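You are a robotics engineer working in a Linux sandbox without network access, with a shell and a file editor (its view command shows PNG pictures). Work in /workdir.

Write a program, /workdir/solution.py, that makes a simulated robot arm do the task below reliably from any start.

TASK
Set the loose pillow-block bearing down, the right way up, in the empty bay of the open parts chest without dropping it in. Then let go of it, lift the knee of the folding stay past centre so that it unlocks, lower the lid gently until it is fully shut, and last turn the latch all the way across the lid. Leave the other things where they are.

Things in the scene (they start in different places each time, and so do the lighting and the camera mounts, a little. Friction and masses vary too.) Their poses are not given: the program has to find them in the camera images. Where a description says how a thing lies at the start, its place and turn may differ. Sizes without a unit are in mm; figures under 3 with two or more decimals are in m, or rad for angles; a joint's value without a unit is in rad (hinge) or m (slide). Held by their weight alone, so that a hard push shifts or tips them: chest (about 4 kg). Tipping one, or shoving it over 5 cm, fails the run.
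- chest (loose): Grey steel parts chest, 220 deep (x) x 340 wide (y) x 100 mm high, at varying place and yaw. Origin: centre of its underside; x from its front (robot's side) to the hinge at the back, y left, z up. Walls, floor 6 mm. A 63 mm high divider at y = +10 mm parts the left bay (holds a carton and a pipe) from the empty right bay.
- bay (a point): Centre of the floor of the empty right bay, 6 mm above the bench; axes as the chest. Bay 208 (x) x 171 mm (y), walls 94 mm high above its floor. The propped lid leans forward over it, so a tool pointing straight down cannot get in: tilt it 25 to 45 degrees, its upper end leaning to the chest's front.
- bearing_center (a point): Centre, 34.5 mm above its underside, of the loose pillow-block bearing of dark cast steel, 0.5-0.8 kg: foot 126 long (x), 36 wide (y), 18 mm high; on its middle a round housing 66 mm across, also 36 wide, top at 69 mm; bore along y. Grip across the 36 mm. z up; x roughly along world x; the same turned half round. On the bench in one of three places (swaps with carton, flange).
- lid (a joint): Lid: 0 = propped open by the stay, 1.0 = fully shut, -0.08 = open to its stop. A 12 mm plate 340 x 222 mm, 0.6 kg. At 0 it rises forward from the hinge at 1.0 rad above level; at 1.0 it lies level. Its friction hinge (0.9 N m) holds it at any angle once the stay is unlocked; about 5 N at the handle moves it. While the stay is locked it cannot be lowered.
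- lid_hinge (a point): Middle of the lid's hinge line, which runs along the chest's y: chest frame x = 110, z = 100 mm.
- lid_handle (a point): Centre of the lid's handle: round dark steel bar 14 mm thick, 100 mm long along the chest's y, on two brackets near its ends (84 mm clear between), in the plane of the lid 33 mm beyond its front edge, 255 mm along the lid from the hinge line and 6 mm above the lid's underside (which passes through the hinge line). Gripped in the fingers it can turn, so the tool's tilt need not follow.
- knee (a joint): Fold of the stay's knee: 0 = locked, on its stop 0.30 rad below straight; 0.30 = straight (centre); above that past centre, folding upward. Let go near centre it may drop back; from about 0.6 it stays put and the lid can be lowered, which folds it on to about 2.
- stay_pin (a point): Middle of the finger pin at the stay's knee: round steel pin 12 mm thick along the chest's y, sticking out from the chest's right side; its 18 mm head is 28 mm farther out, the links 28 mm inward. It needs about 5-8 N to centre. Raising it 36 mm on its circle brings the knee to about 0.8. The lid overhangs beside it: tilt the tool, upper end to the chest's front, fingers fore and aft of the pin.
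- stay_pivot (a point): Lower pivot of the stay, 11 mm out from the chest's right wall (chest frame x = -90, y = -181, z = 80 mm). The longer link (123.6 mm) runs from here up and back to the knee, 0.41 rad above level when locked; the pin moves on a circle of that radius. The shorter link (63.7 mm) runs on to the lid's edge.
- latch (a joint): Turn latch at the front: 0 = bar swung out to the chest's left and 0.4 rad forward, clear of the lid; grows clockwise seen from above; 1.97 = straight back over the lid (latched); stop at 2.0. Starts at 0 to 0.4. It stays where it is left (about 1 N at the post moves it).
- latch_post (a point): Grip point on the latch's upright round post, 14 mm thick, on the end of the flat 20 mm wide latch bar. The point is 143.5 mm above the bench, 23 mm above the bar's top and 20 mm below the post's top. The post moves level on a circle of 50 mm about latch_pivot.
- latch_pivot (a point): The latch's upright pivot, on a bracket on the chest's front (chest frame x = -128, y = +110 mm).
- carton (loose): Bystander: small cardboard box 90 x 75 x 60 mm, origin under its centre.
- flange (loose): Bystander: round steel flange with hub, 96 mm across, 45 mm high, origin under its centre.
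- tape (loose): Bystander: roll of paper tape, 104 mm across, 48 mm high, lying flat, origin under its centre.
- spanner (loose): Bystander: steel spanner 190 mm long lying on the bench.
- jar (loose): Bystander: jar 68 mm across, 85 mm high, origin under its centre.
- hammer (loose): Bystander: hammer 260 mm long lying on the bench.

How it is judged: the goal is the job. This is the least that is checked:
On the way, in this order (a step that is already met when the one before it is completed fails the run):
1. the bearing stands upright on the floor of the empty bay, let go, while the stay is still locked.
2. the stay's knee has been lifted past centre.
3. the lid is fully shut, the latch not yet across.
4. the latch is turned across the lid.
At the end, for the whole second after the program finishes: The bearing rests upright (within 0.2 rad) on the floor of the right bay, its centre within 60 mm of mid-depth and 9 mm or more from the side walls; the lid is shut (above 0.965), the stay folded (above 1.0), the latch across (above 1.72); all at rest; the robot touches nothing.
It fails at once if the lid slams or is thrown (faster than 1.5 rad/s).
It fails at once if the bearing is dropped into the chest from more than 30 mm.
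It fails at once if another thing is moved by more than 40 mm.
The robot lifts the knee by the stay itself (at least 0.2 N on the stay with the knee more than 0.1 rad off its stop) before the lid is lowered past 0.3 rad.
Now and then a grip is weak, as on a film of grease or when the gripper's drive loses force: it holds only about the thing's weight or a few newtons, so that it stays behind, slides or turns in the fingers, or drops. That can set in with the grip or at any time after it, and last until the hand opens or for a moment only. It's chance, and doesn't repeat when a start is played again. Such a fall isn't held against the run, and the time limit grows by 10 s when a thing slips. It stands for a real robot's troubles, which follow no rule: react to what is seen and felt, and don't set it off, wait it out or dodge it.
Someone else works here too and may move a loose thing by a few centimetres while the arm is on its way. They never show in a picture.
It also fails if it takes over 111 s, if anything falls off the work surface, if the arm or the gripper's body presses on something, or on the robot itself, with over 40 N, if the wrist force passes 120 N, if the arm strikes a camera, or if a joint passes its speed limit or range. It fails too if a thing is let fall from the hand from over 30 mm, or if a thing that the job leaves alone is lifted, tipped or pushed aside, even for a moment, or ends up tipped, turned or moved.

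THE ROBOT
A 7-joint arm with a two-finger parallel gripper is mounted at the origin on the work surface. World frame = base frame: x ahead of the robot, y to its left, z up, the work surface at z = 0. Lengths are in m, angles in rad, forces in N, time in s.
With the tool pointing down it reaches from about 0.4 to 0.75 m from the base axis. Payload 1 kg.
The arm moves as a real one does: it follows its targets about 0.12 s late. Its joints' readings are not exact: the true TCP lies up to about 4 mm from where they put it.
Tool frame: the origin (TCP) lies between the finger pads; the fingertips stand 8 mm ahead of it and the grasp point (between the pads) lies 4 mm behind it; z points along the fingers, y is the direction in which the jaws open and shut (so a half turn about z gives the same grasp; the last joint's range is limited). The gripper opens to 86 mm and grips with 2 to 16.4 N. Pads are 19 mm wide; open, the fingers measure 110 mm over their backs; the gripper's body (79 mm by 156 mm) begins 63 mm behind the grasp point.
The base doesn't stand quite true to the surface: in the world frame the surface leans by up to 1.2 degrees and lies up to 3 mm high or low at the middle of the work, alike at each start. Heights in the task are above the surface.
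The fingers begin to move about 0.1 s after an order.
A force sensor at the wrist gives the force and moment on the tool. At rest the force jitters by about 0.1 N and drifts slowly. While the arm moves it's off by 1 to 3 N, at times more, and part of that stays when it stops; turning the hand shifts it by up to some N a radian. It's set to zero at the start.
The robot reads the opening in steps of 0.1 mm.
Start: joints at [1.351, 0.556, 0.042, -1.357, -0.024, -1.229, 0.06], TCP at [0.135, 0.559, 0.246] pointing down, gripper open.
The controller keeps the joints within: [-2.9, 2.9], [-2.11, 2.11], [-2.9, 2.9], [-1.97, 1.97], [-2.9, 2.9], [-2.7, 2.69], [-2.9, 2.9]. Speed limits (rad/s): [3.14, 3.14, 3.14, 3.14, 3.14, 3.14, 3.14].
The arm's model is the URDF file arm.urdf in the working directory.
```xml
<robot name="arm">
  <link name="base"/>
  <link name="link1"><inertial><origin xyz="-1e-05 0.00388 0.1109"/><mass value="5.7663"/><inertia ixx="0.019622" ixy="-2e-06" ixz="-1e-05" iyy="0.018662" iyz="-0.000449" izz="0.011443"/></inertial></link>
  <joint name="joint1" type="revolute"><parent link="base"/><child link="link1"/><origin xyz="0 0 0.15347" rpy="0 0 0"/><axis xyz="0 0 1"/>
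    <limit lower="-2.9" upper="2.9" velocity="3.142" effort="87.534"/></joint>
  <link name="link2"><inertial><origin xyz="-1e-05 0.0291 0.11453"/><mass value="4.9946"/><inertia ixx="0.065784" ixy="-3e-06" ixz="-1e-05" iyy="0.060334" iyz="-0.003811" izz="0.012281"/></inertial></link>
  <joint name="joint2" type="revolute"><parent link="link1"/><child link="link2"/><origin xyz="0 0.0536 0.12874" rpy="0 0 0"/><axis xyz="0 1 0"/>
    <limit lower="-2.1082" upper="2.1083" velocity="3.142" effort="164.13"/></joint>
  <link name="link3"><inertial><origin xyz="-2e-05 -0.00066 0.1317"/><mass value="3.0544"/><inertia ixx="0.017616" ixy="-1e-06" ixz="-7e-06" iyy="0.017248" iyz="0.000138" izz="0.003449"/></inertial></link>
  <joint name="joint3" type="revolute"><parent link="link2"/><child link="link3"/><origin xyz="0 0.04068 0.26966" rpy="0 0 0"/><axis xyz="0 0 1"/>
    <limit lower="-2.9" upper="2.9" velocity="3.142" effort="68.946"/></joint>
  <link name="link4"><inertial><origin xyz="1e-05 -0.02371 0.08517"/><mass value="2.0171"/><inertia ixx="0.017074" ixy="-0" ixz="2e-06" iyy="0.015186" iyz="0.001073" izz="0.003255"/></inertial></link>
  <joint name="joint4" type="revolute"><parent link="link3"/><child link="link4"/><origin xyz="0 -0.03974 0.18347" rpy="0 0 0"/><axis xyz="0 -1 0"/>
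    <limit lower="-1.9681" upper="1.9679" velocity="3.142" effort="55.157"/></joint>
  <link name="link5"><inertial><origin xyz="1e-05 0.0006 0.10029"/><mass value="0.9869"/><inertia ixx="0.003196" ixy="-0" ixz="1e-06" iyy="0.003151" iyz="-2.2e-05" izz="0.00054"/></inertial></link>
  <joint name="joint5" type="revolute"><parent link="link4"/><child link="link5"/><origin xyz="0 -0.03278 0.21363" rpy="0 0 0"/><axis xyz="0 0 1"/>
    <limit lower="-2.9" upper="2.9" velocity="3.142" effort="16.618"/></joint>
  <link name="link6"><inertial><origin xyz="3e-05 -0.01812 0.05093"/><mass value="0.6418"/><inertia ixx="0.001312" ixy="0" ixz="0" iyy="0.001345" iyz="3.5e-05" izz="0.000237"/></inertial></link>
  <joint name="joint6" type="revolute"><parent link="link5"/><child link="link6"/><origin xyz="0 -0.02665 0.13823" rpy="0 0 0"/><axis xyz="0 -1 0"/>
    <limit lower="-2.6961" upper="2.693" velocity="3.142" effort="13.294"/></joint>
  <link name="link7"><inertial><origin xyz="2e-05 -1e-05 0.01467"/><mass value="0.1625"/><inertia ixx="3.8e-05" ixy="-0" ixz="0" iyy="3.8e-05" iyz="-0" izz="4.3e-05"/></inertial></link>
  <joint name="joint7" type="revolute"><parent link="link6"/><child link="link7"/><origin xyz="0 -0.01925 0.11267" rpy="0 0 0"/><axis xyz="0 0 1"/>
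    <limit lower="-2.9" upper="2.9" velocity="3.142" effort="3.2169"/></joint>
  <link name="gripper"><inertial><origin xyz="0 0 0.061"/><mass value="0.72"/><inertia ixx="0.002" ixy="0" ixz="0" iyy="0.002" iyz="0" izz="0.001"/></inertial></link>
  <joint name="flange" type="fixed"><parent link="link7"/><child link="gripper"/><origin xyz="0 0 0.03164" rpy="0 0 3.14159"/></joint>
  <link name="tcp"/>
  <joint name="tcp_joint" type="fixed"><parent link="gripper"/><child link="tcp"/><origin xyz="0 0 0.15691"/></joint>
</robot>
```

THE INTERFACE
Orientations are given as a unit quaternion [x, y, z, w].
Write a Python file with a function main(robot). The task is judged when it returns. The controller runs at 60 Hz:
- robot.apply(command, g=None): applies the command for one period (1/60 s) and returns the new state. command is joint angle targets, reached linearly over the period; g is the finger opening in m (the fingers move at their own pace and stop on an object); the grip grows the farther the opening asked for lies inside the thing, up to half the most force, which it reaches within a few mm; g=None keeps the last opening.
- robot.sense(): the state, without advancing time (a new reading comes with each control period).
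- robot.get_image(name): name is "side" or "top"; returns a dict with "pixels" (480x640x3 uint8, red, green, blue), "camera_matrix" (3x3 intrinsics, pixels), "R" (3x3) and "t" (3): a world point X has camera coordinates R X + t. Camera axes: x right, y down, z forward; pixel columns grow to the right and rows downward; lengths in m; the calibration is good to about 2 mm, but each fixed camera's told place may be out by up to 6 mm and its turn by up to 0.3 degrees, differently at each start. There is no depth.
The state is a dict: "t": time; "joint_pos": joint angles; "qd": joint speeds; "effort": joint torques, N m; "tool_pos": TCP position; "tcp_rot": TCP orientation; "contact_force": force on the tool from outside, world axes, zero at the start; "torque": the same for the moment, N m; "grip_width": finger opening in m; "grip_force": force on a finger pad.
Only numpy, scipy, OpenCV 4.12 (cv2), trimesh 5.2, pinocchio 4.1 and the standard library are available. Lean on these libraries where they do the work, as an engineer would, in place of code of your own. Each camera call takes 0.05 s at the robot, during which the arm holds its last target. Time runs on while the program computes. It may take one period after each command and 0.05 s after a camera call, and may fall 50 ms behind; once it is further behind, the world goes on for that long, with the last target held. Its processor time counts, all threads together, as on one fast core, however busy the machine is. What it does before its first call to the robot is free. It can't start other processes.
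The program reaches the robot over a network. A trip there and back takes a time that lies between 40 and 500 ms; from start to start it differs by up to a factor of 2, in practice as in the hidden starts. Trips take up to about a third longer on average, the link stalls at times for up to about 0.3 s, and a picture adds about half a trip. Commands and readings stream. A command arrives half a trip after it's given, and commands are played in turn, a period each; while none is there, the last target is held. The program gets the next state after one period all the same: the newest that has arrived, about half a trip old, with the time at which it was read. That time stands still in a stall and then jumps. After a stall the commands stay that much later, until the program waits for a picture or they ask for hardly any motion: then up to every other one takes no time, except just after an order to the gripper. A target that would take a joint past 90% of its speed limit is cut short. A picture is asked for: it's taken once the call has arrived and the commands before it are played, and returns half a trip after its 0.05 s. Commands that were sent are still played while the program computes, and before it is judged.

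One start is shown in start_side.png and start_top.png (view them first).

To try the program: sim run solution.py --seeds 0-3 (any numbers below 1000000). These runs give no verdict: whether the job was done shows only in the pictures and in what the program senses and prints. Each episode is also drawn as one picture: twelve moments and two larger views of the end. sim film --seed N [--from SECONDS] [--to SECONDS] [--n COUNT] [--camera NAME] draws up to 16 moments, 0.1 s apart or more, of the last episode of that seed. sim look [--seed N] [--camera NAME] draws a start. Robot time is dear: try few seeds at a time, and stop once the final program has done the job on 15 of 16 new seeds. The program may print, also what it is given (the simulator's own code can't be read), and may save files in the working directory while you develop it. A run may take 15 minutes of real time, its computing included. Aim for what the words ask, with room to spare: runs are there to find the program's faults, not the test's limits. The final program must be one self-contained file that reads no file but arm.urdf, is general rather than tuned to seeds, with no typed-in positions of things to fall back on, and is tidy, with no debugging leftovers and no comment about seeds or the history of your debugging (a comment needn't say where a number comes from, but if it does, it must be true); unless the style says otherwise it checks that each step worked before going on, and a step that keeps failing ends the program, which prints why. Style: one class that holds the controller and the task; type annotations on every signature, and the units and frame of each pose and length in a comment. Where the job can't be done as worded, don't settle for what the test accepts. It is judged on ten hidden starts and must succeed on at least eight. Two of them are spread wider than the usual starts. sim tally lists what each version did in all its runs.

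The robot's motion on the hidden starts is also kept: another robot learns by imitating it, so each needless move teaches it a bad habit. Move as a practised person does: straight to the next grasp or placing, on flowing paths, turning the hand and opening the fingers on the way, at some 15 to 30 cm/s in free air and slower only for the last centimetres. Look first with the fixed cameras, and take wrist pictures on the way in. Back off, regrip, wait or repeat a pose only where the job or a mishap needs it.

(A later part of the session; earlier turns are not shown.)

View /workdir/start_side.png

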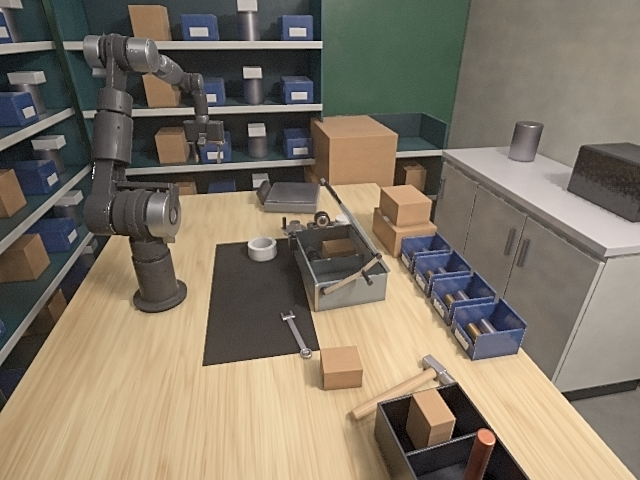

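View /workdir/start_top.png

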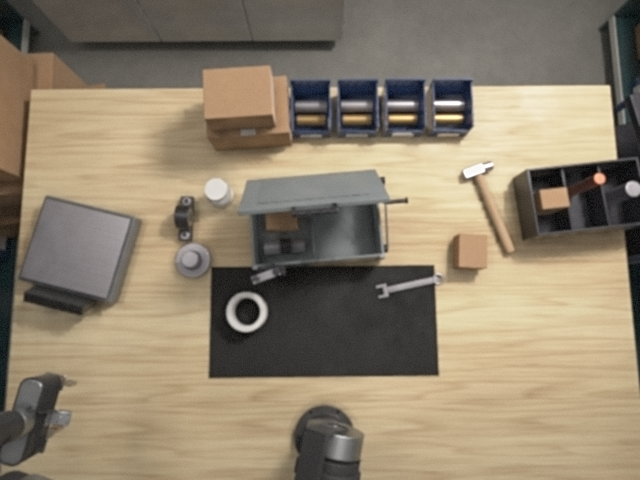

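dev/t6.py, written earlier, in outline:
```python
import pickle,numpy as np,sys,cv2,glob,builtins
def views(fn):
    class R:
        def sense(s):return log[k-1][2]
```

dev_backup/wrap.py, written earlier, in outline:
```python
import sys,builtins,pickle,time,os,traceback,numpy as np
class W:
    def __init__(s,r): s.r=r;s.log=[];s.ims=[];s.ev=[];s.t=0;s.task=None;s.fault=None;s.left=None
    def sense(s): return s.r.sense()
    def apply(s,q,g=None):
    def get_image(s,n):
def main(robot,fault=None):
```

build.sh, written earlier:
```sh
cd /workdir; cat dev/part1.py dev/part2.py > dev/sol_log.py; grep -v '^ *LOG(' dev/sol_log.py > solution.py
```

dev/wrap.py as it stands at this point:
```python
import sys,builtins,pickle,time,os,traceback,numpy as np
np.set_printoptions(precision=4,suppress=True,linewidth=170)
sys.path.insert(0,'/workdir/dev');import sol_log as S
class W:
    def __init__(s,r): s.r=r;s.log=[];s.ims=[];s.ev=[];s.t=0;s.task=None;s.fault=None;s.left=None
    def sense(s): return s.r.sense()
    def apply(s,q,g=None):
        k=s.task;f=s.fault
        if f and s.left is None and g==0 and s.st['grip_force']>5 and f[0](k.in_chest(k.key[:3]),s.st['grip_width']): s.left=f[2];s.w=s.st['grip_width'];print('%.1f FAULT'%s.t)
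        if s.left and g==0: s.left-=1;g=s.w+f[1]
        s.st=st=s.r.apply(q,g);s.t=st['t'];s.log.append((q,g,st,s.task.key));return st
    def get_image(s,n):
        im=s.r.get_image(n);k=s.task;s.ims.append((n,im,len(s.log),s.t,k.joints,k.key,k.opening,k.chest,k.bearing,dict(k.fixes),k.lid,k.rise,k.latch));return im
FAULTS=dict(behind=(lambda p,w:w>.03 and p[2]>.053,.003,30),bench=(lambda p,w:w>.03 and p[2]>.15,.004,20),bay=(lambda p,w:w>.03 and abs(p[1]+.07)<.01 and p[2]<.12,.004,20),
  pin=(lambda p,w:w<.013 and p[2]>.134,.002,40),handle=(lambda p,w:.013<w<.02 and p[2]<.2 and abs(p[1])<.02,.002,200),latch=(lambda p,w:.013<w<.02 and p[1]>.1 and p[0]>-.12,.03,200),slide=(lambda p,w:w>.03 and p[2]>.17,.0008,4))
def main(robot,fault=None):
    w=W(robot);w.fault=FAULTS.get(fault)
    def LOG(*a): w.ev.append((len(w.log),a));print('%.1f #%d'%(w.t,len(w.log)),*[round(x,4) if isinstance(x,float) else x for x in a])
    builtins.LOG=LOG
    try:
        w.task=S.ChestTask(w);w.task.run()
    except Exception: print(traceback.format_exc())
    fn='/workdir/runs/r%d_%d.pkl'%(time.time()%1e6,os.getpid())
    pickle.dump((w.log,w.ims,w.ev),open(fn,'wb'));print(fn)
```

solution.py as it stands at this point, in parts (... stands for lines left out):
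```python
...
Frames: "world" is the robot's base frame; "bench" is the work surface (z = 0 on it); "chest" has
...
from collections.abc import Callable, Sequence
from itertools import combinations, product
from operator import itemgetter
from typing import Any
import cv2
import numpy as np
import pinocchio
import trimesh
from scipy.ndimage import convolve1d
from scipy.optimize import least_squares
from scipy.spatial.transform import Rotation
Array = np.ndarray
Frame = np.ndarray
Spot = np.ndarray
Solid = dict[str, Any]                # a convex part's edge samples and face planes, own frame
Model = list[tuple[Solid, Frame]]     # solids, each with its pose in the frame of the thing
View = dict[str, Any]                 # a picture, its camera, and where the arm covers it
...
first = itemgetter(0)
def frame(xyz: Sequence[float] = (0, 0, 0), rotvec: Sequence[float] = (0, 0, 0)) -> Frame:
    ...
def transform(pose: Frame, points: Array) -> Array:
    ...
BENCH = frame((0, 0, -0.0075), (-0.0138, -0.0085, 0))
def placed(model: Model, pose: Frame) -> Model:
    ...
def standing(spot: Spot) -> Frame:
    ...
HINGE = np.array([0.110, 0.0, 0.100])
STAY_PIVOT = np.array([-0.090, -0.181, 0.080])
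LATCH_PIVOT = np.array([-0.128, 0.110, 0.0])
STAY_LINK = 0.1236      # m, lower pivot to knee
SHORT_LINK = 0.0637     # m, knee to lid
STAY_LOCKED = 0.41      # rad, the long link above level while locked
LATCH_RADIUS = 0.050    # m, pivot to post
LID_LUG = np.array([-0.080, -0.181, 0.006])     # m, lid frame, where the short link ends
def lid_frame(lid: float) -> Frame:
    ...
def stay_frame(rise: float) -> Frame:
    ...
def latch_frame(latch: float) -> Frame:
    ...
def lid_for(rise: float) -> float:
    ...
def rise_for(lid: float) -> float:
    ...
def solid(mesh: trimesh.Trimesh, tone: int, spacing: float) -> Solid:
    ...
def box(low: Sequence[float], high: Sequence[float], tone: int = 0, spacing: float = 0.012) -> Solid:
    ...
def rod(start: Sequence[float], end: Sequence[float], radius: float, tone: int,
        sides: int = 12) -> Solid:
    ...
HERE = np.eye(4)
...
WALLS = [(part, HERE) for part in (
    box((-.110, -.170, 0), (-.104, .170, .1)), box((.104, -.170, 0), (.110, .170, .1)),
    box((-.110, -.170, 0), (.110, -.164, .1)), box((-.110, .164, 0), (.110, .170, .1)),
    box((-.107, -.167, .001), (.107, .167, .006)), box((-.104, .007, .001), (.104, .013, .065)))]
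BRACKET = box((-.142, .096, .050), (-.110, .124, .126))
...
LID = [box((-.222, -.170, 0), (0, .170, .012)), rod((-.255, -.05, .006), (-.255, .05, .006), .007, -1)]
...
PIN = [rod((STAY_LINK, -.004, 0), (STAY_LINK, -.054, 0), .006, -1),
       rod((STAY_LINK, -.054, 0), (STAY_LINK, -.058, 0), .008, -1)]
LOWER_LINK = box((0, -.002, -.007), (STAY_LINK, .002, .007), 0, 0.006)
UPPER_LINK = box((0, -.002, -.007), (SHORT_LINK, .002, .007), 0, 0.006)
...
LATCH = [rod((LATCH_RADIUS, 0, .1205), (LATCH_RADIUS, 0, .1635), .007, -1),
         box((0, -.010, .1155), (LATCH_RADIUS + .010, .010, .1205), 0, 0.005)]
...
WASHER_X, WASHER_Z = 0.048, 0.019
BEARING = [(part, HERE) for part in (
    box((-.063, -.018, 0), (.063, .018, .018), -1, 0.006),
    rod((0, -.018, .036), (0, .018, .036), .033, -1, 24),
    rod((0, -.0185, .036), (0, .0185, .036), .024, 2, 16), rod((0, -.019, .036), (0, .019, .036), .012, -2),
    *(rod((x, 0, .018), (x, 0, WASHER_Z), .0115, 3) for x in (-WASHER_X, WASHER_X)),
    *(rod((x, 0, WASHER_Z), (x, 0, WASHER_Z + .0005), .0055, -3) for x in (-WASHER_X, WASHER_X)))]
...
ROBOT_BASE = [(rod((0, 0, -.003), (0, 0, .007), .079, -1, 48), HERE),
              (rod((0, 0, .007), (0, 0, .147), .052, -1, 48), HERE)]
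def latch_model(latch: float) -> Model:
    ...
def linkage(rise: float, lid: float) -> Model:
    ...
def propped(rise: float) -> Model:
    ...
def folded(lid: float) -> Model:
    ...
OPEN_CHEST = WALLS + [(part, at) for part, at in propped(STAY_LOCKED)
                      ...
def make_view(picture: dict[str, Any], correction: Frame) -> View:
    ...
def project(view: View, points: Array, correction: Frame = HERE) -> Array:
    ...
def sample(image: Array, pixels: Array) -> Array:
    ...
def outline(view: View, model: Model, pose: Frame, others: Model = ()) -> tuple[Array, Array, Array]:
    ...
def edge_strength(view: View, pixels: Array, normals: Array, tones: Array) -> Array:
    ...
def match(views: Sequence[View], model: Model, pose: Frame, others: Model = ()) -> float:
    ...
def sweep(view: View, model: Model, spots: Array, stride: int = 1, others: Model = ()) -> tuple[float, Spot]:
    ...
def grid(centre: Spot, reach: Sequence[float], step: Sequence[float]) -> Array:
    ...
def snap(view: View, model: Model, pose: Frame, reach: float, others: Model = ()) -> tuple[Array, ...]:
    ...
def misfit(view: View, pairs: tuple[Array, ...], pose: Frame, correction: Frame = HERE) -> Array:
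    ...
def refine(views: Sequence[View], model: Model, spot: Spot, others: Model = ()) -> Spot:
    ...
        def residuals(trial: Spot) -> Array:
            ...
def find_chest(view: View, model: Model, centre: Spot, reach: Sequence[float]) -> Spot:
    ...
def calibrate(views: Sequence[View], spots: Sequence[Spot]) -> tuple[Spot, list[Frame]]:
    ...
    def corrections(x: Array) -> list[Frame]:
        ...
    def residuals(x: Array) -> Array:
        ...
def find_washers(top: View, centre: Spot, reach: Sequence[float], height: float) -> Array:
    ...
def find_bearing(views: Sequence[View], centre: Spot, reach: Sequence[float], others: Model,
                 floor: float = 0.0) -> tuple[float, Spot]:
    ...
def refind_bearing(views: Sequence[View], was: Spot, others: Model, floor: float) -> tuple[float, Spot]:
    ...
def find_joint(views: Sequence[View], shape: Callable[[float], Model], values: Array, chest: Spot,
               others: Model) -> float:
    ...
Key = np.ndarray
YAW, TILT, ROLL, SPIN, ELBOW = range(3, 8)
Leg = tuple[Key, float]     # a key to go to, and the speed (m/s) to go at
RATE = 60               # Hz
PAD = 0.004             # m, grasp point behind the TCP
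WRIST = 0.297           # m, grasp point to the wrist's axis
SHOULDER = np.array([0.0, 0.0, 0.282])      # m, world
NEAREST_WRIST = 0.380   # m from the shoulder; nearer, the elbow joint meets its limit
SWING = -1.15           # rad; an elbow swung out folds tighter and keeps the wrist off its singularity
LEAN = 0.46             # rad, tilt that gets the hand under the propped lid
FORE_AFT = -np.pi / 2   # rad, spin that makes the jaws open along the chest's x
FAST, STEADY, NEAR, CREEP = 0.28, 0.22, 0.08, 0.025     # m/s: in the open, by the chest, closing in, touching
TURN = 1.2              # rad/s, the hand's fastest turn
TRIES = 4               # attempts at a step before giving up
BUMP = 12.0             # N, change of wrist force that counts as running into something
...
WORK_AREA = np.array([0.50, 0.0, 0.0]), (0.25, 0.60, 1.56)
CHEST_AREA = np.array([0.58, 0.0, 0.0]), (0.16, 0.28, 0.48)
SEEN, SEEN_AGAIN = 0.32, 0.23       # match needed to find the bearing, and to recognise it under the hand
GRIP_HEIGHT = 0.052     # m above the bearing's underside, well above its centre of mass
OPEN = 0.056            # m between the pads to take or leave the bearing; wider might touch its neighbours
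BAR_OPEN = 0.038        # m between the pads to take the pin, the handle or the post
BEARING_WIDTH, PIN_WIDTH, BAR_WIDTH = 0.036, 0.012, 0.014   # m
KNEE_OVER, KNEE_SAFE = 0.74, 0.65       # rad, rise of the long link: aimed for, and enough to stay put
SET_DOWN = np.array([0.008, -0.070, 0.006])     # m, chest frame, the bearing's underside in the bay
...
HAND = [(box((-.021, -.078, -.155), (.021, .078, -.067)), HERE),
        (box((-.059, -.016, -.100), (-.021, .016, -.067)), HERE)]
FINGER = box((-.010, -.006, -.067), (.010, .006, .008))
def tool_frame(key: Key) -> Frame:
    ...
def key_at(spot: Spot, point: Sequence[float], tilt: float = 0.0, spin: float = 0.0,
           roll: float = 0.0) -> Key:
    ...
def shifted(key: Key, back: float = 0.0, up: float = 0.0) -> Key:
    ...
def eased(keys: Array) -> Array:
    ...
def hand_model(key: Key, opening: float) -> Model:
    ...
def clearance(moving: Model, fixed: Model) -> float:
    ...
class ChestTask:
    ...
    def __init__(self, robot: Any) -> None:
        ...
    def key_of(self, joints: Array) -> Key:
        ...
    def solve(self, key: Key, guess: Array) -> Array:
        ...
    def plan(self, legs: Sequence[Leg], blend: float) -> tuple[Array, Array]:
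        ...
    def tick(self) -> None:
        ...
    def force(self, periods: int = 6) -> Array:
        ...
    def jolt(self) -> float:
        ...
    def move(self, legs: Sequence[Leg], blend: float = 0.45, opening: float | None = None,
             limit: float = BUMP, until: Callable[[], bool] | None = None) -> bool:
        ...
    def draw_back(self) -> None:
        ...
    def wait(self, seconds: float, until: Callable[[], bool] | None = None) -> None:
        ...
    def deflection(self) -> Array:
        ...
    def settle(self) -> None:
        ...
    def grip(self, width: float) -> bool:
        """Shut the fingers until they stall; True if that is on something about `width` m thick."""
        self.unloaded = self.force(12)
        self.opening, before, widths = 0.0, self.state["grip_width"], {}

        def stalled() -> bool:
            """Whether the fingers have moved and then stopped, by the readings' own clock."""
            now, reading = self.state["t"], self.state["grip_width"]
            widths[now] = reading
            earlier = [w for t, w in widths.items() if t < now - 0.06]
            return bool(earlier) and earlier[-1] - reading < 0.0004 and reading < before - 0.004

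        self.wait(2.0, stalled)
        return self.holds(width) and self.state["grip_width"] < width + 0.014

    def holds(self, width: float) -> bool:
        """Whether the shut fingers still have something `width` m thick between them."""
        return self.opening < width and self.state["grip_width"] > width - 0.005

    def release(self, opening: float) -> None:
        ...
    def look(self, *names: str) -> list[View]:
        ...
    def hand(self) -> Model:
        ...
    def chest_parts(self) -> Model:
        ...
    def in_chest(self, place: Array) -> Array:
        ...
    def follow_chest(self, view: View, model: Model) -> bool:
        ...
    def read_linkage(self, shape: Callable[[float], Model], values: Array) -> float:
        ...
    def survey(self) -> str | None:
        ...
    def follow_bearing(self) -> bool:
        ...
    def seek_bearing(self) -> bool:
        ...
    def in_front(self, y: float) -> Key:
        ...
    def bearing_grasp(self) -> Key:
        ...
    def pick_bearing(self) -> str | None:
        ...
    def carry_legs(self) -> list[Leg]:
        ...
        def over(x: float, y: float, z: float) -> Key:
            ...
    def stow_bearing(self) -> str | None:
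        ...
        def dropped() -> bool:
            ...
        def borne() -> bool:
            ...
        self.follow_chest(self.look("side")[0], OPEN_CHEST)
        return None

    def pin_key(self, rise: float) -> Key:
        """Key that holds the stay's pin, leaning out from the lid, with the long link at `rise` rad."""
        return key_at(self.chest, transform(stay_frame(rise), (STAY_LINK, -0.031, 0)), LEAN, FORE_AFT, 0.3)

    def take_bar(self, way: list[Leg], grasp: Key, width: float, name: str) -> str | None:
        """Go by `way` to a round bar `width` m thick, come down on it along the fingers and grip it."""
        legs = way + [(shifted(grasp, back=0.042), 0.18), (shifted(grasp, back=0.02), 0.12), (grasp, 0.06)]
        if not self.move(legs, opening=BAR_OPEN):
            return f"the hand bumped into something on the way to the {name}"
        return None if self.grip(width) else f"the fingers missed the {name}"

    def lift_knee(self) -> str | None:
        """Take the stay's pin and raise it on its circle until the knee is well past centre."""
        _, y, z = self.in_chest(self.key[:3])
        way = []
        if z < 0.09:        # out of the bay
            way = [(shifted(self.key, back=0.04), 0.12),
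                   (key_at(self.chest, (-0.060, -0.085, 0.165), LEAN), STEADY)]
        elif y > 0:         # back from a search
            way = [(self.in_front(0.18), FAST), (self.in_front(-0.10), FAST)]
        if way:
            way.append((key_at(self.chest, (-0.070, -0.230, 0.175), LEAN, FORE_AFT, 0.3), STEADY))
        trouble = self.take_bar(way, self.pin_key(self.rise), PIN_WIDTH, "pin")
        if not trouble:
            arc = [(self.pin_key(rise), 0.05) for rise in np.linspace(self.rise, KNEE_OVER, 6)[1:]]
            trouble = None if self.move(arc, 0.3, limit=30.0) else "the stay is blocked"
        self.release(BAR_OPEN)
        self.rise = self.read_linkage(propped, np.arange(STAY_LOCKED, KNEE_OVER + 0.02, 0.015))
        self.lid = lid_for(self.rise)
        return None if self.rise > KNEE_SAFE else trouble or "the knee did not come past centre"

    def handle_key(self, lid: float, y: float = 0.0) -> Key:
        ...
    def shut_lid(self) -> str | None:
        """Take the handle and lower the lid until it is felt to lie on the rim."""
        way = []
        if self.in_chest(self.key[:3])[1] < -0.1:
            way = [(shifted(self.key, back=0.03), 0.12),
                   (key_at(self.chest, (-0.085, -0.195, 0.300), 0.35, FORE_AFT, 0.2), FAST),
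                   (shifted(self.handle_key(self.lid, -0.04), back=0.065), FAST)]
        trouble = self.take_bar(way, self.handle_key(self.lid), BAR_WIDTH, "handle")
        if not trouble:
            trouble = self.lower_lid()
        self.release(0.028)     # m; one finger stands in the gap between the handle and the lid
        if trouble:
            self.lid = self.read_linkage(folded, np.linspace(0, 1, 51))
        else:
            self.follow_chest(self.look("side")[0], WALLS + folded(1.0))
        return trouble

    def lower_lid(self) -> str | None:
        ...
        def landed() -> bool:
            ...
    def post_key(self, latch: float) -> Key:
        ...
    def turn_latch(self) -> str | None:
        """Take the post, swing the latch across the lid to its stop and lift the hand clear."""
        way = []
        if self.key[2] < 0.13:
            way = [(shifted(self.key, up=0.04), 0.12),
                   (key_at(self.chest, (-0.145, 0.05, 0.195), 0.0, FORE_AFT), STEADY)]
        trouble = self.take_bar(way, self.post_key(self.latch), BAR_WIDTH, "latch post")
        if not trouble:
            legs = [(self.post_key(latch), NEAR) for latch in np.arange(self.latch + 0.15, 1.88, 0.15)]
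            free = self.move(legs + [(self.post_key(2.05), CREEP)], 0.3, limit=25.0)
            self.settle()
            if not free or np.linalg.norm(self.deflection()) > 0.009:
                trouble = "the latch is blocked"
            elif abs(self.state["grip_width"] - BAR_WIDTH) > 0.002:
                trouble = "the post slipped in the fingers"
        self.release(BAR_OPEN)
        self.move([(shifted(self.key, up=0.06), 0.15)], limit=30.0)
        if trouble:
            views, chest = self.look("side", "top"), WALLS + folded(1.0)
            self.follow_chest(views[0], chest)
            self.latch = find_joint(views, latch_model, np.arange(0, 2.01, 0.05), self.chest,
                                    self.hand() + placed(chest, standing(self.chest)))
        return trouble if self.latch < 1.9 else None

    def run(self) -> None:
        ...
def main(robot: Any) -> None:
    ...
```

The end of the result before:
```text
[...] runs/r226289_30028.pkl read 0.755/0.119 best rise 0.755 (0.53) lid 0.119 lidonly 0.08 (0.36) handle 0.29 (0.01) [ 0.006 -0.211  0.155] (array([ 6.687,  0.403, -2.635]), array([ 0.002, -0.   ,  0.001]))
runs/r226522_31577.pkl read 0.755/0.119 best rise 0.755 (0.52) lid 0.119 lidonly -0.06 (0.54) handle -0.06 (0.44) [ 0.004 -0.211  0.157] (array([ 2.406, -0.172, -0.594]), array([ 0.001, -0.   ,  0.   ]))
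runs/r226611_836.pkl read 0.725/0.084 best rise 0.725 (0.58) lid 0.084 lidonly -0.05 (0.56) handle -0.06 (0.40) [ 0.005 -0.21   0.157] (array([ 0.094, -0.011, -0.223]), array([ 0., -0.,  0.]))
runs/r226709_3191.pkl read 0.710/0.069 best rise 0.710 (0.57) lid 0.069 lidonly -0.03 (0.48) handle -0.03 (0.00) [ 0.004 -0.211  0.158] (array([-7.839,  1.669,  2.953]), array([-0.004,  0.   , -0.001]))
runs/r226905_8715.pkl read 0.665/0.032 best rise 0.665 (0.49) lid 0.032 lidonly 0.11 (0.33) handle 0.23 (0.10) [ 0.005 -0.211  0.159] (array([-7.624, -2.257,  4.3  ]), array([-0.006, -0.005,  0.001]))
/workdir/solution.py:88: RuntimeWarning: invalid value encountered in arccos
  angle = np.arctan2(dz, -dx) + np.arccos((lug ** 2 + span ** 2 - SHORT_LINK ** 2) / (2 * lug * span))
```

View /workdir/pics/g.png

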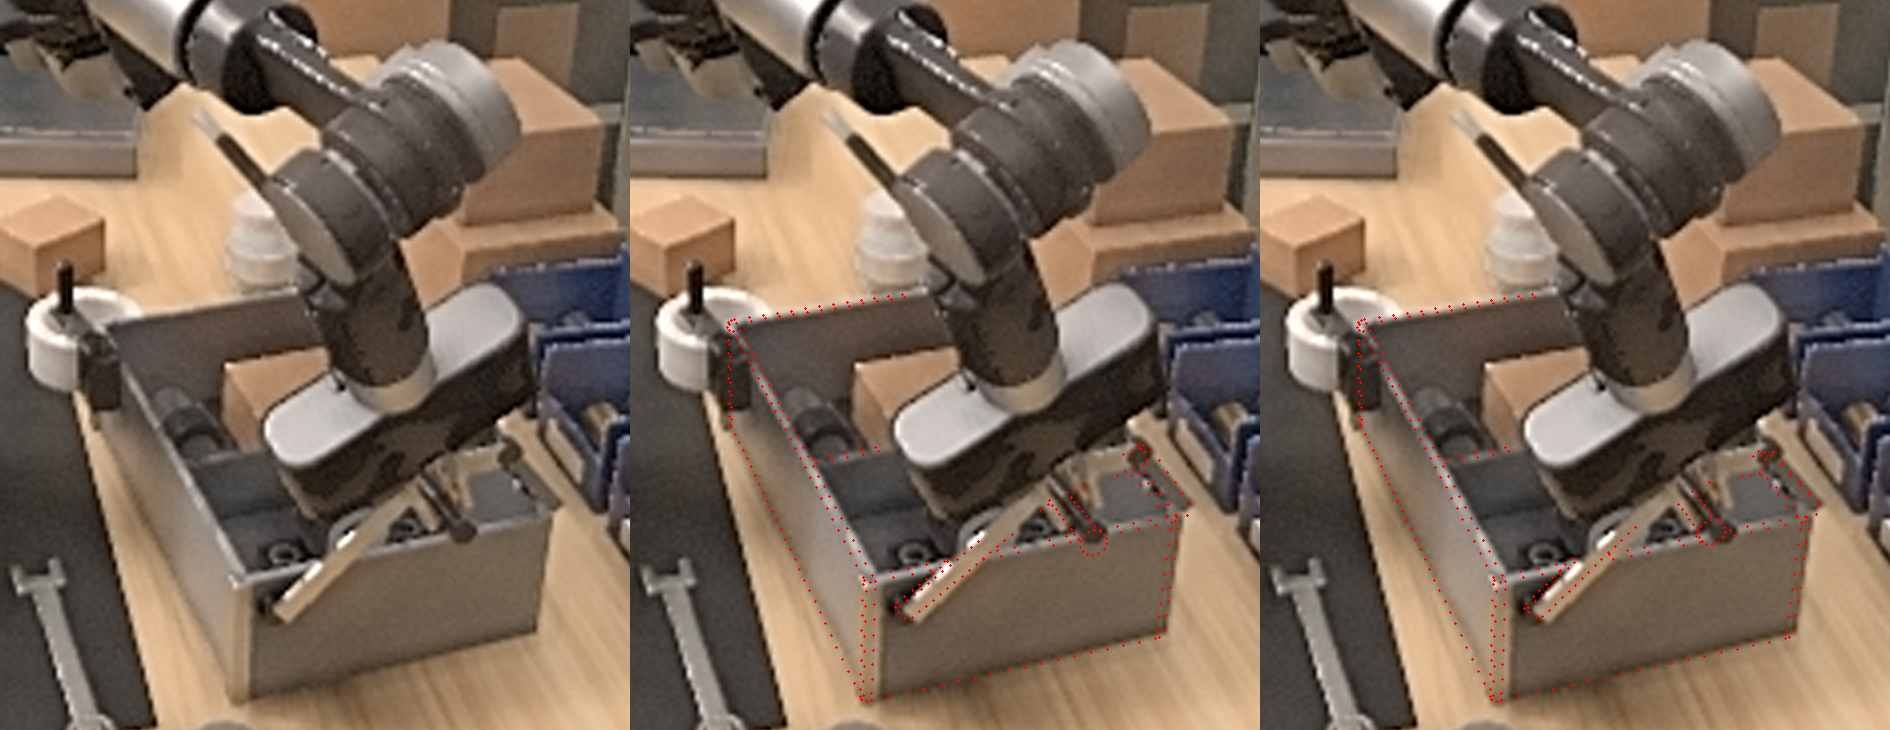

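```bash
cd /workdir && cat > dev/t7.py <<'E'
import sys;sys.path.insert(0,'dev');sys.path.insert(0,'.')
import io,contextlib
with contextlib.redirect_stdout(io.StringIO()): from t6 import *
np.set_printoptions(linewidth=220)
R=np.arange(.41,.8,.015);print(' '*10,(R*100).round().astype(int))
for fn in sorted(glob.glob('runs/*.pkl')):
    o=views(fn)
    if not o: continue
    T,v,im,e,g,log,k=o;P=S.standing(T.chest);h=T.hand()
    m=np.array([S.match([v],S.propped(r),P,h) for r in R])
    print(fn[6:12],'   ',(m*100).round().astype(int),[round(x[1][1],2) for x in pickle.load(open(fn,'rb'))[2] if x[1][0]=='rise'])
E
python3 dev/t7.py
```

```text
           [41 42 44 46 47 49 50 52 53 55 56 58 59 61 62 64 65 67 68 70 71 73 74 76 77 79 80]
224594     [37 34 35 35 36 36 37 37 38 38 38 38 38 39 42 42 42 44 46 48 50 51 51 50 48 46 45] [0.85]
224605     [37 36 37 38 38 39 40 40 40 40 40 40 40 40 41 42 44 45 47 48 49 47 45 45 44 42 41] [0.7]
224832     [45 44 43 42 42 43 42 41 42 43 43 44 44 44 45 45 46 48 49 53 55 55 54 53 51 49 49] [0.73]
224834     [43 44 45 45 46 46 45 45 46 47 46 46 46 46 47 46 47 50 50 54 56 56 55 55 53 51 48] [0.73]
224835     [37 34 34 35 36 37 37 38 39 39 39 39 40 44 45 47 48 48 50 52 53 54 54 53 51 49 47] [0.74]
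224836     [35 34 33 32 32 31 30 30 30 30 31 32 33 34 36 37 39 39 41 46 46 45 41 39 37 35 32] [0.71]
224952     [35 37 37 37 38 39 39 39 39 39 39 40 40 41 43 45 46 49 51 52 53 52 53 53 49 41 39] [0.74]
224953     [37 35 34 33 32 32 31 31 31 33 33 34 36 38 40 42 44 45 46 47 47 49 51 52 49 46 43] [0.73]
224954     [40 38 37 37 36 36 35 35 34 34 34 36 37 39 45 49 53 56 56 54 56 57 57 58 58 55 51] [0.74]
224979     [43 42 43 43 43 42 41 41 41 42 43 44 44 46 49 51 53 53 54 55 56 56 55 55 53 52 52] [0.68]
225005     [33 32 31 31 31 31 32 32 32 31 32 32 33 35 37 38 39 40 41 44 45 45 44 42 40 38 34] [0.73]
225770     [42 44 44 44 44 44 44 44 44 44 44 44 44 43 44 44 45 47 47 50 52 56 56 55 53 50 48] [0.73]
225771     [38 40 40 40 40 40 39 38 38 38 39 40 41 41 42 44 46 49 51 52 52 52 51 50 49 45 44] [0.71]
225773     [37 38 38 39 39 40 40 41 42 42 42 43 44 45 46 47 49 50 54 55 56 57 57 55 53 51 49] [0.73]
225776     [38 38 37 38 36 37 37 37 36 36 37 40 41 43 45 45 47 49 51 53 54 54 54 54 53 52 49] [0.73]
225832     [45 44 42 41 40 39 38 38 38 39 40 42 43 45 47 50 53 53 53 53 55 57 58 56 55 50 47] [0.71]
225842     [39 39 39 38 39 38 39 39 40 40 41 42 43 45 46 47 49 50 51 50 52 53 53 52 51 50 48] [0.73]
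226148     [42 42 42 41 41 41 41 40 40 40 41 42 42 43 44 45 47 47 48 50 51 51 51 54 52 49 47] [0.76]
226229     [39 35 33 33 32 31 31 31 31 32 31 32 34 37 43 48 51 52 51 53 54 54 56 54 53 50 47] [0.41, 0.74]
226289     [36 36 36 36 36 36 37 38 39 40 41 41 42 43 43 43 44 46 47 49 51 51 52 53 52 51 50] [0.76]
226522     [39 39 38 38 37 37 38 38 38 37 37 36 37 38 39 41 42 44 46 47 48 50 51 52 51 51 47] [0.76]
226611     [37 36 36 36 38 38 39 39 39 39 38 37 37 39 41 44 48 50 51 53 57 58 58 56 54 52 50] [0.73]
226709     [38 38 40 40 41 41 42 42 42 42 42 43 43 44 46 48 51 54 55 56 57 56 55 54 53 50 46] [0.71]
226905     [39 38 38 39 39 40 41 41 41 43 43 43 45 46 47 47 48 49 48 47 47 43 43 41 40 37 32] [0.67]
```

```bash
cd /workdir && python3 - <<'E'
p2=open('dev/part2.py').read()
def rep(s,a,b):
    assert s.count(a)==1,(a,s.count(a)); return s.replace(a,b)
p2=rep(p2,'''        self.unloaded = self.force(12)
        self.opening, before, widths = 0.0, self.state["grip_width"], {}
''','''        self.unloaded = self.force(12)
        self.opening, before, widths = 0.0, self.opening, {}

        def struck() -> bool:
            """Whether the late readings show that the still open fingers have landed on something."""
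            return self.jolt() > BUMP and self.state["grip_width"] > before - 0.002
''')
p2=rep(p2,'''        self.wait(2.0, stalled)
''','''        self.wait(2.0, lambda: struck() or stalled())
        if struck():
            LOG("STRUCK", self.force(3))
            self.opening = before
            self.draw_back()
''')
p2=rep(p2,'''    def take_bar(self, way: list[Leg], grasp: Key, width: float, name: str) -> str | None:
        """Go by `way` to a round bar `width` m thick, come down on it along the fingers and grip it."""''',
'''    def take_bar(self, way: list[Leg], grasp: Key, width: float, name: str,
                 opening: float = BAR_OPEN) -> str | None:
        """Go by `way` to a round bar `width` m thick, come down on it with `opening` m and grip it."""''')
p2=rep(p2,'''self.move(legs, opening=BAR_OPEN)''','''self.move(legs, opening=opening)''')
p2=rep(p2,'''        trouble = self.take_bar(way, self.handle_key(self.lid), BAR_WIDTH, "handle")
''','''        opening = 0.066 if self.lid < 0.4 else BAR_OPEN     # m; the edge of a low lid leaves little room
        trouble = self.take_bar(way, self.handle_key(self.lid), BAR_WIDTH, "handle", opening)
''')
p2=rep(p2,'''        self.release(BAR_OPEN)
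        self.rise = self.read_linkage(propped, np.arange(STAY_LOCKED, KNEE_OVER + 0.02, 0.015))
''','''        held = not trouble and self.holds(PIN_WIDTH)
        self.release(BAR_OPEN)
        self.rise = self.read_linkage(propped, np.arange(STAY_LOCKED, KNEE_OVER + 0.02, 0.015))
        if held and self.rise > KNEE_OVER - 0.10:      # hand and camera agree, each good to a few mm
            self.rise = (self.rise + KNEE_OVER) / 2
''')
p2=rep(p2,'''        self.release(0.028)     # m; one finger stands in the gap between the handle and the lid
''','''        self.release(max(self.opening, 0.028))      # m; one finger stands between the handle and the lid
''')
open('dev/part2.py','w').write(p2)
E
sh dev/build.sh; sed -n '/def grip/,/def holds/p' solution.py
python3 - <<'E'
import pickle,glob,numpy as np
# jolt while the fingers are still open, in all earlier grips; width at the moment of the order
for fn in sorted(glob.glob('/workdir/runs/*.pkl')):
    log=pickle.load(open(fn,'rb'))[0];out=[]
    F=np.array([l[2]['contact_force'] for l in log])
    for i in range(1,len(log)):
        if log[i][1]==0 and log[i-1][1]:
            b=log[i-1][1];j=i;m=0
            while j<len(log) and log[j][2]['grip_width']>b-.002: m=max(m,np.linalg.norm(F[j-2:j+1].mean(0)-F[i-12:i].mean(0)));j+=1
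            out.append('%.1f(%+.1f)'%(m,(log[i-1][2]['grip_width']-b)*1e3))
    print(fn[-16:],*out)
E
```

```text
    def grip(self, width: float) -> bool:
        """Shut the fingers until they stall; True if that is on something about `width` m thick."""
        self.unloaded = self.force(12)
        self.opening, before, widths = 0.0, self.opening, {}

        def struck() -> bool:
            """Whether the late readings show that the still open fingers have landed on something."""
            return self.jolt() > BUMP and self.state["grip_width"] > before - 0.002

        def stalled() -> bool:
            """Whether the fingers have moved and then stopped, by the readings' own clock."""
            now, reading = self.state["t"], self.state["grip_width"]
            widths[now] = reading
            earlier = [w for t, w in widths.items() if t < now - 0.06]
            return bool(earlier) and earlier[-1] - reading < 0.0004 and reading < before - 0.004

        self.wait(2.0, lambda: struck() or stalled())
        if struck():
            self.opening = before
            self.draw_back()
        return self.holds(width) and self.state["grip_width"] < width + 0.014

    def holds(self, width: float) -> bool:
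r224594_5422.pkl 1.1(+0.0) 0.7(-0.1) 0.6(-0.1)
r224605_5423.pkl 1.1(+0.0) 0.7(-0.1) 0.7(-0.1)
r224832_7186.pkl 1.3(-0.1) 1.3(+0.0) 1.4(+0.0) 0.8(+0.0)
r224834_7187.pkl 1.6(-0.1) 0.6(+0.0) 1.1(+0.0) 1.0(+0.0) 0.8(-0.1) 0.8(+0.0)
r224835_7189.pkl 1.2(-0.1) 2.2(+0.0) 1.1(+0.0) 0.5(+0.0) 0.7(-0.1) 0.5(-0.1)
r224836_7191.pkl 1.2(-0.1) 1.9(+0.0) 2.1(+0.0) 1.2(+0.0)
224952_11153.pkl 1.5(-0.1) 1.1(+0.0) 1.2(+0.0) 1.6(+0.0)
224953_11151.pkl 1.6(-0.1) 1.7(+0.0) 1.2(+0.0) 1.1(+0.0)
224954_11154.pkl 2.0(-0.1) 1.0(+0.0) 0.7(+0.0) 1.9(+0.0)
224979_12365.pkl 0.9(-0.1) 0.9(+0.0) 0.8(+0.0) 0.8(+0.0)
225005_13287.pkl 1.4(-0.1) 1.0(+0.0) 1.2(+0.0) 1.0(+0.0)
225770_20458.pkl 0.8(+0.0) 1.2(+0.0) 0.9(+0.0) 0.9(+0.0)
225771_20462.pkl 1.0(+0.0) 0.7(+0.0) 0.9(+0.0) 0.9(+0.0)
225773_20460.pkl 1.2(+0.0) 1.1(+0.0) 1.5(+0.0) 0.7(+0.0)
225776_20464.pkl 1.1(+0.0) 1.4(+0.0) 0.9(+0.0) 1.1(+0.0)
225832_21726.pkl 1.6(+0.0) 1.3(+0.0) 1.4(+0.0) 0.7(+0.0)
225842_21680.pkl 1.5(+0.0) 1.1(+0.0) 0.6(+0.0) 1.3(+0.0) 1.5(+0.0)
226148_26357.pkl 1.5(+0.0) 2.5(-0.1) 2.2(+0.0) 1.1(+0.0) 0.9(+0.0) 1.5(+0.0)
226175_28026.pkl 1.2(+0.0) 0.0(-4.1)
226229_29027.pkl 1.2(+0.0) 1.0(+0.0) 1.3(+0.0) 0.9(+0.0) 0.7(+0.0) 1.1(+0.0) 0.7(+0.0)
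226289_30028.pkl 1.5(+0.0) 1.4(+0.0) 1.2(+0.0) 2.4(+26.3) 1.0(+0.0)
226522_31577.pkl 1.3(+0.0) 2.7(-0.1) 1.6(+0.0) 0.9(-0.0) 1.0(-0.0) 1.2(-0.0)
226549_32495.pkl 1.1(+0.0) 0.0(-4.0)
/r226611_836.pkl 1.5(+0.0) 2.4(-0.0) 1.4(-0.0) 1.0(-0.0) 0.1(-0.0) 1.2(-0.0)
r226637_2166.pkl 1.2(+0.0) 3.5(-0.8)
r226709_3191.pkl 1.4(+0.0) 0.0(-4.0) 1.5(-0.0) 1.1(-0.0) 1.3(-0.0)
r226905_8715.pkl 1.4(+0.0) 1.0(-0.0) 34.3(-0.0) 1.3(-0.0) 0.7(-0.0)
```

```bash
cd /workdir && python3 - <<'E'
p2=open('dev/part2.py').read()
def rep(s,a,b):
    assert s.count(a)==1,(a,s.count(a)); return s.replace(a,b)
p2=rep(p2,'''        self.opening, before, widths = 0.0, self.opening, {}
''','''        ordered, before, widths = self.opening, self.state["grip_width"], {}
        self.opening = 0.0
''')
p2=rep(p2,'''            self.opening = before
''','''            self.opening = ordered
''')
open('dev/part2.py','w').write(p2)
E
sh dev/build.sh
cat > dev/f_strike.py <<'E'
import sys;sys.path.insert(0,'/workdir/dev');import wrap
S=wrap.S
old=S.ChestTask.shut_lid;n=[0]
def shut(self):
    n[0]+=1
    if n[0]==1: self.lid-=0.135
    return old(self)
S.ChestTask.shut_lid=shut
def main(robot): wrap.main(robot)
E
sim run dev/wrap.py --seeds 103; sim run dev/f_strike.py --seeds 28
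```

```text
seed 103: ran (30.6 s, 0.57 s of it while the program computed)
  peaks (forces smoothed over 0.04 s; joint_speed as a share of its limit): {'wrist_N': 17.67, 'joint_speed': 0.41}; upsets: ['bearing was moved 18 mm at 2.4 s']
  printed:
    0.0 #0 survey [ 0.5947 -0.1136  0.1085] 0.2 [0.3873 0.223  0.4577] 0.4387
    3.3 #144 relook [ 0.0025 -0.0198  0.0807] 0.3222
    3.3 #144 relook [-0.0001 -0.0192  0.0079] 0.3662
    3.3 #144 follow 0.6348
    5.6 #247 grip 0.0361 8.1643 [-0.0276 -1.1534 -0.0521] [-0.0001 -0.0002 -0.0001]
    10.3 #531 down [-0.8215 -0.8051 -0.7433] -6.0288 [0.002  0.0002 0.0039]
    10.5 #540 follow 0.5618
    14.7 #778 grip 0.0117 8.1899 [-4.7921  0.0239 -2.1687] [-0.0027 -0.0007 -0.0015]
    16.0 #855 follow 0.5526
    16.0 #855 rise 0.7025 0.0623
    19.7 #1061 grip 0.0137 8.2026 [-10.0984   0.6508   4.7829] [-0.0048 -0.0008 -0.0006]
    22.8 #1248 shut [-9.4168 -1.7497  8.0187] -0.0135 [-0.0037 -0.0028  0.0052]
    23.0 #1257 follow 0.5121
    23.0 #1257 lid 0.0623
    26.1 #1425 grip 0.0137 8.1933 [-3.3948  0.7997  0.9362] [-0.001   0.0003  0.0001]
    28.1 #1546 latched [0.7589 4.0849 4.1437] [ 0.0002  0.0012 -0.0005] 0.0137
    Done: bearing stowed, lid shut and latched.
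    /workdir/runs/r227067_9716.pkl
seed 103 drawn, picture: /workdir/pics/film_77_103.png
1 run
seed 28: ran (34.63 s, 0.43 s of it while the program computed)
  peaks (forces smoothed over 0.04 s; joint_speed as a share of its limit): {'wrist_N': 33.45, 'joint_speed': 0.55}
  printed:
    0.0 #0 survey [ 0.5426  0.1277 -0.1353] 0.08 [ 0.5755 -0.3435  0.5249] 0.688
    5.7 #293 relook [-0.0004 -0.0002  0.0025] 0.6449
    5.7 #293 follow 0.5872
    7.5 #389 grip 0.0361 8.1358 [ 0.3358 -1.8454 -1.0057] [ 0.0002 -0.0009  0.0001]
    12.6 #690 down [-1.7072  0.564  -1.0317] -5.4283 [0.0015 0.0007 0.0021]
    12.7 #699 follow 0.6398
    16.9 #938 grip 0.0117 8.1886 [-2.5371  0.4639 -0.9935] [-0.0008 -0.0001 -0.0002]
    18.2 #1015 follow 0.6096
    18.2 #1015 rise 0.74 0.101
    21.1 #1170 BUMP [-5.8536  2.2712 11.4524] [-0.0153 -0.      0.3222]
    22.0 #1224 follow 0.6338
    22.0 #1224 lid 0.1
    shut: the hand bumped into something on the way to the handle.
    24.1 #1332 grip 0.0137 8.1886 [ 2.0872 -0.0852 -1.5838] [0.0012 0.0004 0.0001]
    26.6 #1486 shut [1.5498 1.0427 8.6496] -0.0047 [ 0.0008 -0.0004  0.0091]
    26.8 #1495 follow 0.6079
    26.8 #1495 lid 0.1
    29.9 #1659 grip 0.0137 8.1985 [-0.8441  0.2496 -0.0242] [0.0002 0.0001 0.0002]
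    32.1 #1798 latched [ 5.8169  3.642  11.4436] [ 0.0047  0.0062 -0.0001] 0.0137
    Done: bearing stowed, lid shut and latched.
    /workdir/runs/r227117_10502.pkl
seed 28 drawn, picture: /workdir/pics/film_78_28.png
1 run
```

```bash
cd /workdir && sim run solution.py --seeds 104-107; sim run solution.py --seeds 108-111
```

```text
seed 104: ran (29.93 s, 0.51 s of it while the program computed)
  peaks (forces smoothed over 0.04 s; joint_speed as a share of its limit): {'wrist_N': 14.65, 'joint_speed': 0.39}
  printed:
    Done: bearing stowed, lid shut and latched.
seed 105: ran (34.31 s, 0.5 s of it while the program computed)
  peaks (forces smoothed over 0.04 s; joint_speed as a share of its limit): {'wrist_N': 16.87, 'joint_speed': 0.47}; upsets: ['bearing was moved 29 mm at 5.2 s']
  printed:
    Done: bearing stowed, lid shut and latched.
seed 106: ran (31.86 s, 0.5 s of it while the program computed)
  peaks (forces smoothed over 0.04 s; joint_speed as a share of its limit): {'wrist_N': 15.18, 'joint_speed': 0.39}
  printed:
    Done: bearing stowed, lid shut and latched.
seed 107: ran (30.8 s, 0.38 s of it while the program computed)
  peaks (forces smoothed over 0.04 s; joint_speed as a share of its limit): {'wrist_N': 14.9, 'joint_speed': 0.44}
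  printed:
    Done: bearing stowed, lid shut and latched.
seed 104 drawn, picture: /workdir/pics/film_82_104.png
seed 105 drawn, picture: /workdir/pics/film_82_105.png
seed 106 drawn, picture: /workdir/pics/film_82_106.png
seed 107 drawn, picture: /workdir/pics/film_82_107.png
4 run
seed 108: ran (30.56 s, 0.65 s of it while the program computed)
  peaks (forces smoothed over 0.04 s; joint_speed as a share of its limit): {'wrist_N': 16.45, 'joint_speed': 0.36}; upsets: ['bearing was moved 27 mm at 2.9 s']
  printed:
    Done: bearing stowed, lid shut and latched.
seed 109: ran (30.28 s, 0.47 s of it while the program computed)
  peaks (forces smoothed over 0.04 s; joint_speed as a share of its limit): {'wrist_N': 15.73, 'joint_speed': 0.49}
  printed:
    Done: bearing stowed, lid shut and latched.
seed 110: ran (30.47 s, 0.42 s of it while the program computed)
  peaks (forces smoothed over 0.04 s; joint_speed as a share of its limit): {'wrist_N': 17.51, 'joint_speed': 0.49}
  printed:
    Done: bearing stowed, lid shut and latched.
seed 111: ran (34.0 s, 0.41 s of it while the program computed)
  peaks (forces smoothed over 0.04 s; joint_speed as a share of its limit): {'wrist_N': 14.41, 'joint_speed': 0.52}
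  printed:
    Done: bearing stowed, lid shut and latched.
seed 108 drawn, picture: /workdir/pics/film_86_108.png
seed 109 drawn, picture: /workdir/pics/film_86_109.png
seed 110 drawn, picture: /workdir/pics/film_86_110.png
seed 111 drawn, picture: /workdir/pics/film_86_111.png
4 run
```

```bash
cd /workdir && sim run solution.py --seeds 112-115; sim run solution.py --seeds 116-119; sim tally | tail -6
```

```text
seed 112: ran (29.92 s, 0.3 s of it while the program computed)
  peaks (forces smoothed over 0.04 s; joint_speed as a share of its limit): {'wrist_N': 13.35, 'joint_speed': 0.48}
  printed:
    Done: bearing stowed, lid shut and latched.
seed 113: ran (35.01 s, 0.42 s of it while the program computed)
  peaks (forces smoothed over 0.04 s; joint_speed as a share of its limit): {'wrist_N': 16.73, 'joint_speed': 0.36}
  printed:
    Done: bearing stowed, lid shut and latched.
seed 114: ran (31.29 s, 0.65 s of it while the program computed)
  peaks (forces smoothed over 0.04 s; joint_speed as a share of its limit): {'wrist_N': 16.78, 'joint_speed': 0.34}
  printed:
    Done: bearing stowed, lid shut and latched.
seed 115: ran (34.17 s, 0.46 s of it while the program computed)
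  peaks (forces smoothed over 0.04 s; joint_speed as a share of its limit): {'wrist_N': 15.4, 'joint_speed': 0.38}
  printed:
    Done: bearing stowed, lid shut and latched.
seed 112 drawn, picture: /workdir/pics/film_90_112.png
seed 113 drawn, picture: /workdir/pics/film_90_113.png
seed 114 drawn, picture: /workdir/pics/film_90_114.png
seed 115 drawn, picture: /workdir/pics/film_90_115.png
4 run
seed 116: ran (33.12 s, 0.46 s of it while the program computed)
  peaks (forces smoothed over 0.04 s; joint_speed as a share of its limit): {'wrist_N': 16.76, 'joint_speed': 0.39}
  printed:
    Done: bearing stowed, lid shut and latched.
seed 117: ran (32.41 s, 0.47 s of it while the program computed)
  peaks (forces smoothed over 0.04 s; joint_speed as a share of its limit): {'wrist_N': 19.37, 'joint_speed': 0.52}; upsets: ['bearing was moved 29 mm at 2.3 s']
  printed:
    Done: bearing stowed, lid shut and latched.
seed 118: ran (34.6 s, 0.38 s of it while the program computed)
  peaks (forces smoothed over 0.04 s; joint_speed as a share of its limit): {'wrist_N': 14.75, 'joint_speed': 0.47}; upsets: ['bearing was moved 15 mm at 5.0 s']
  printed:
    Done: bearing stowed, lid shut and latched.
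seed 119: ran (32.91 s, 0.78 s of it while the program computed)
  peaks (forces smoothed over 0.04 s; joint_speed as a share of its limit): {'wrist_N': 17.55, 'joint_speed': 0.37}; upsets: ['bearing was moved 27 mm at 3.4 s']
  printed:
    Done: bearing stowed, lid shut and latched.
seed 116 drawn, picture: /workdir/pics/film_94_116.png
seed 117 drawn, picture: /workdir/pics/film_94_117.png
seed 118 drawn, picture: /workdir/pics/film_94_118.png
seed 119 drawn, picture: /workdir/pics/film_94_119.png
4 run
version 10, dev/f_latch.py: 1 runs, on seeds 26; peak wrist force 14 N, highest fall 0 mm, largest shift of a thing to be left alone 0 mm
version 11, dev/f_slide.py: 1 runs, on seeds 27; peak wrist force 8 N, highest fall 67 mm, largest shift of a thing to be left alone 5 mm
version 12, solution.py: 4 runs, on seeds 100-103; peak wrist force 35 N, highest fall 0 mm, largest shift of a thing to be left alone 0 mm
version 13, dev/wrap.py: 2 runs, on seeds 103; peak wrist force 33 N, highest fall 0 mm, largest shift of a thing to be left alone 0 mm
version 14, dev/f_strike.py: 1 runs, on seeds 28; peak wrist force 34 N, highest fall 0 mm, largest shift of a thing to be left alone 0 mm
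version 15, solution.py as it stands: 16 runs, on seeds 104-119; peak wrist force 19 N, highest fall 0 mm, largest shift of a thing to be left alone 2 mm
```

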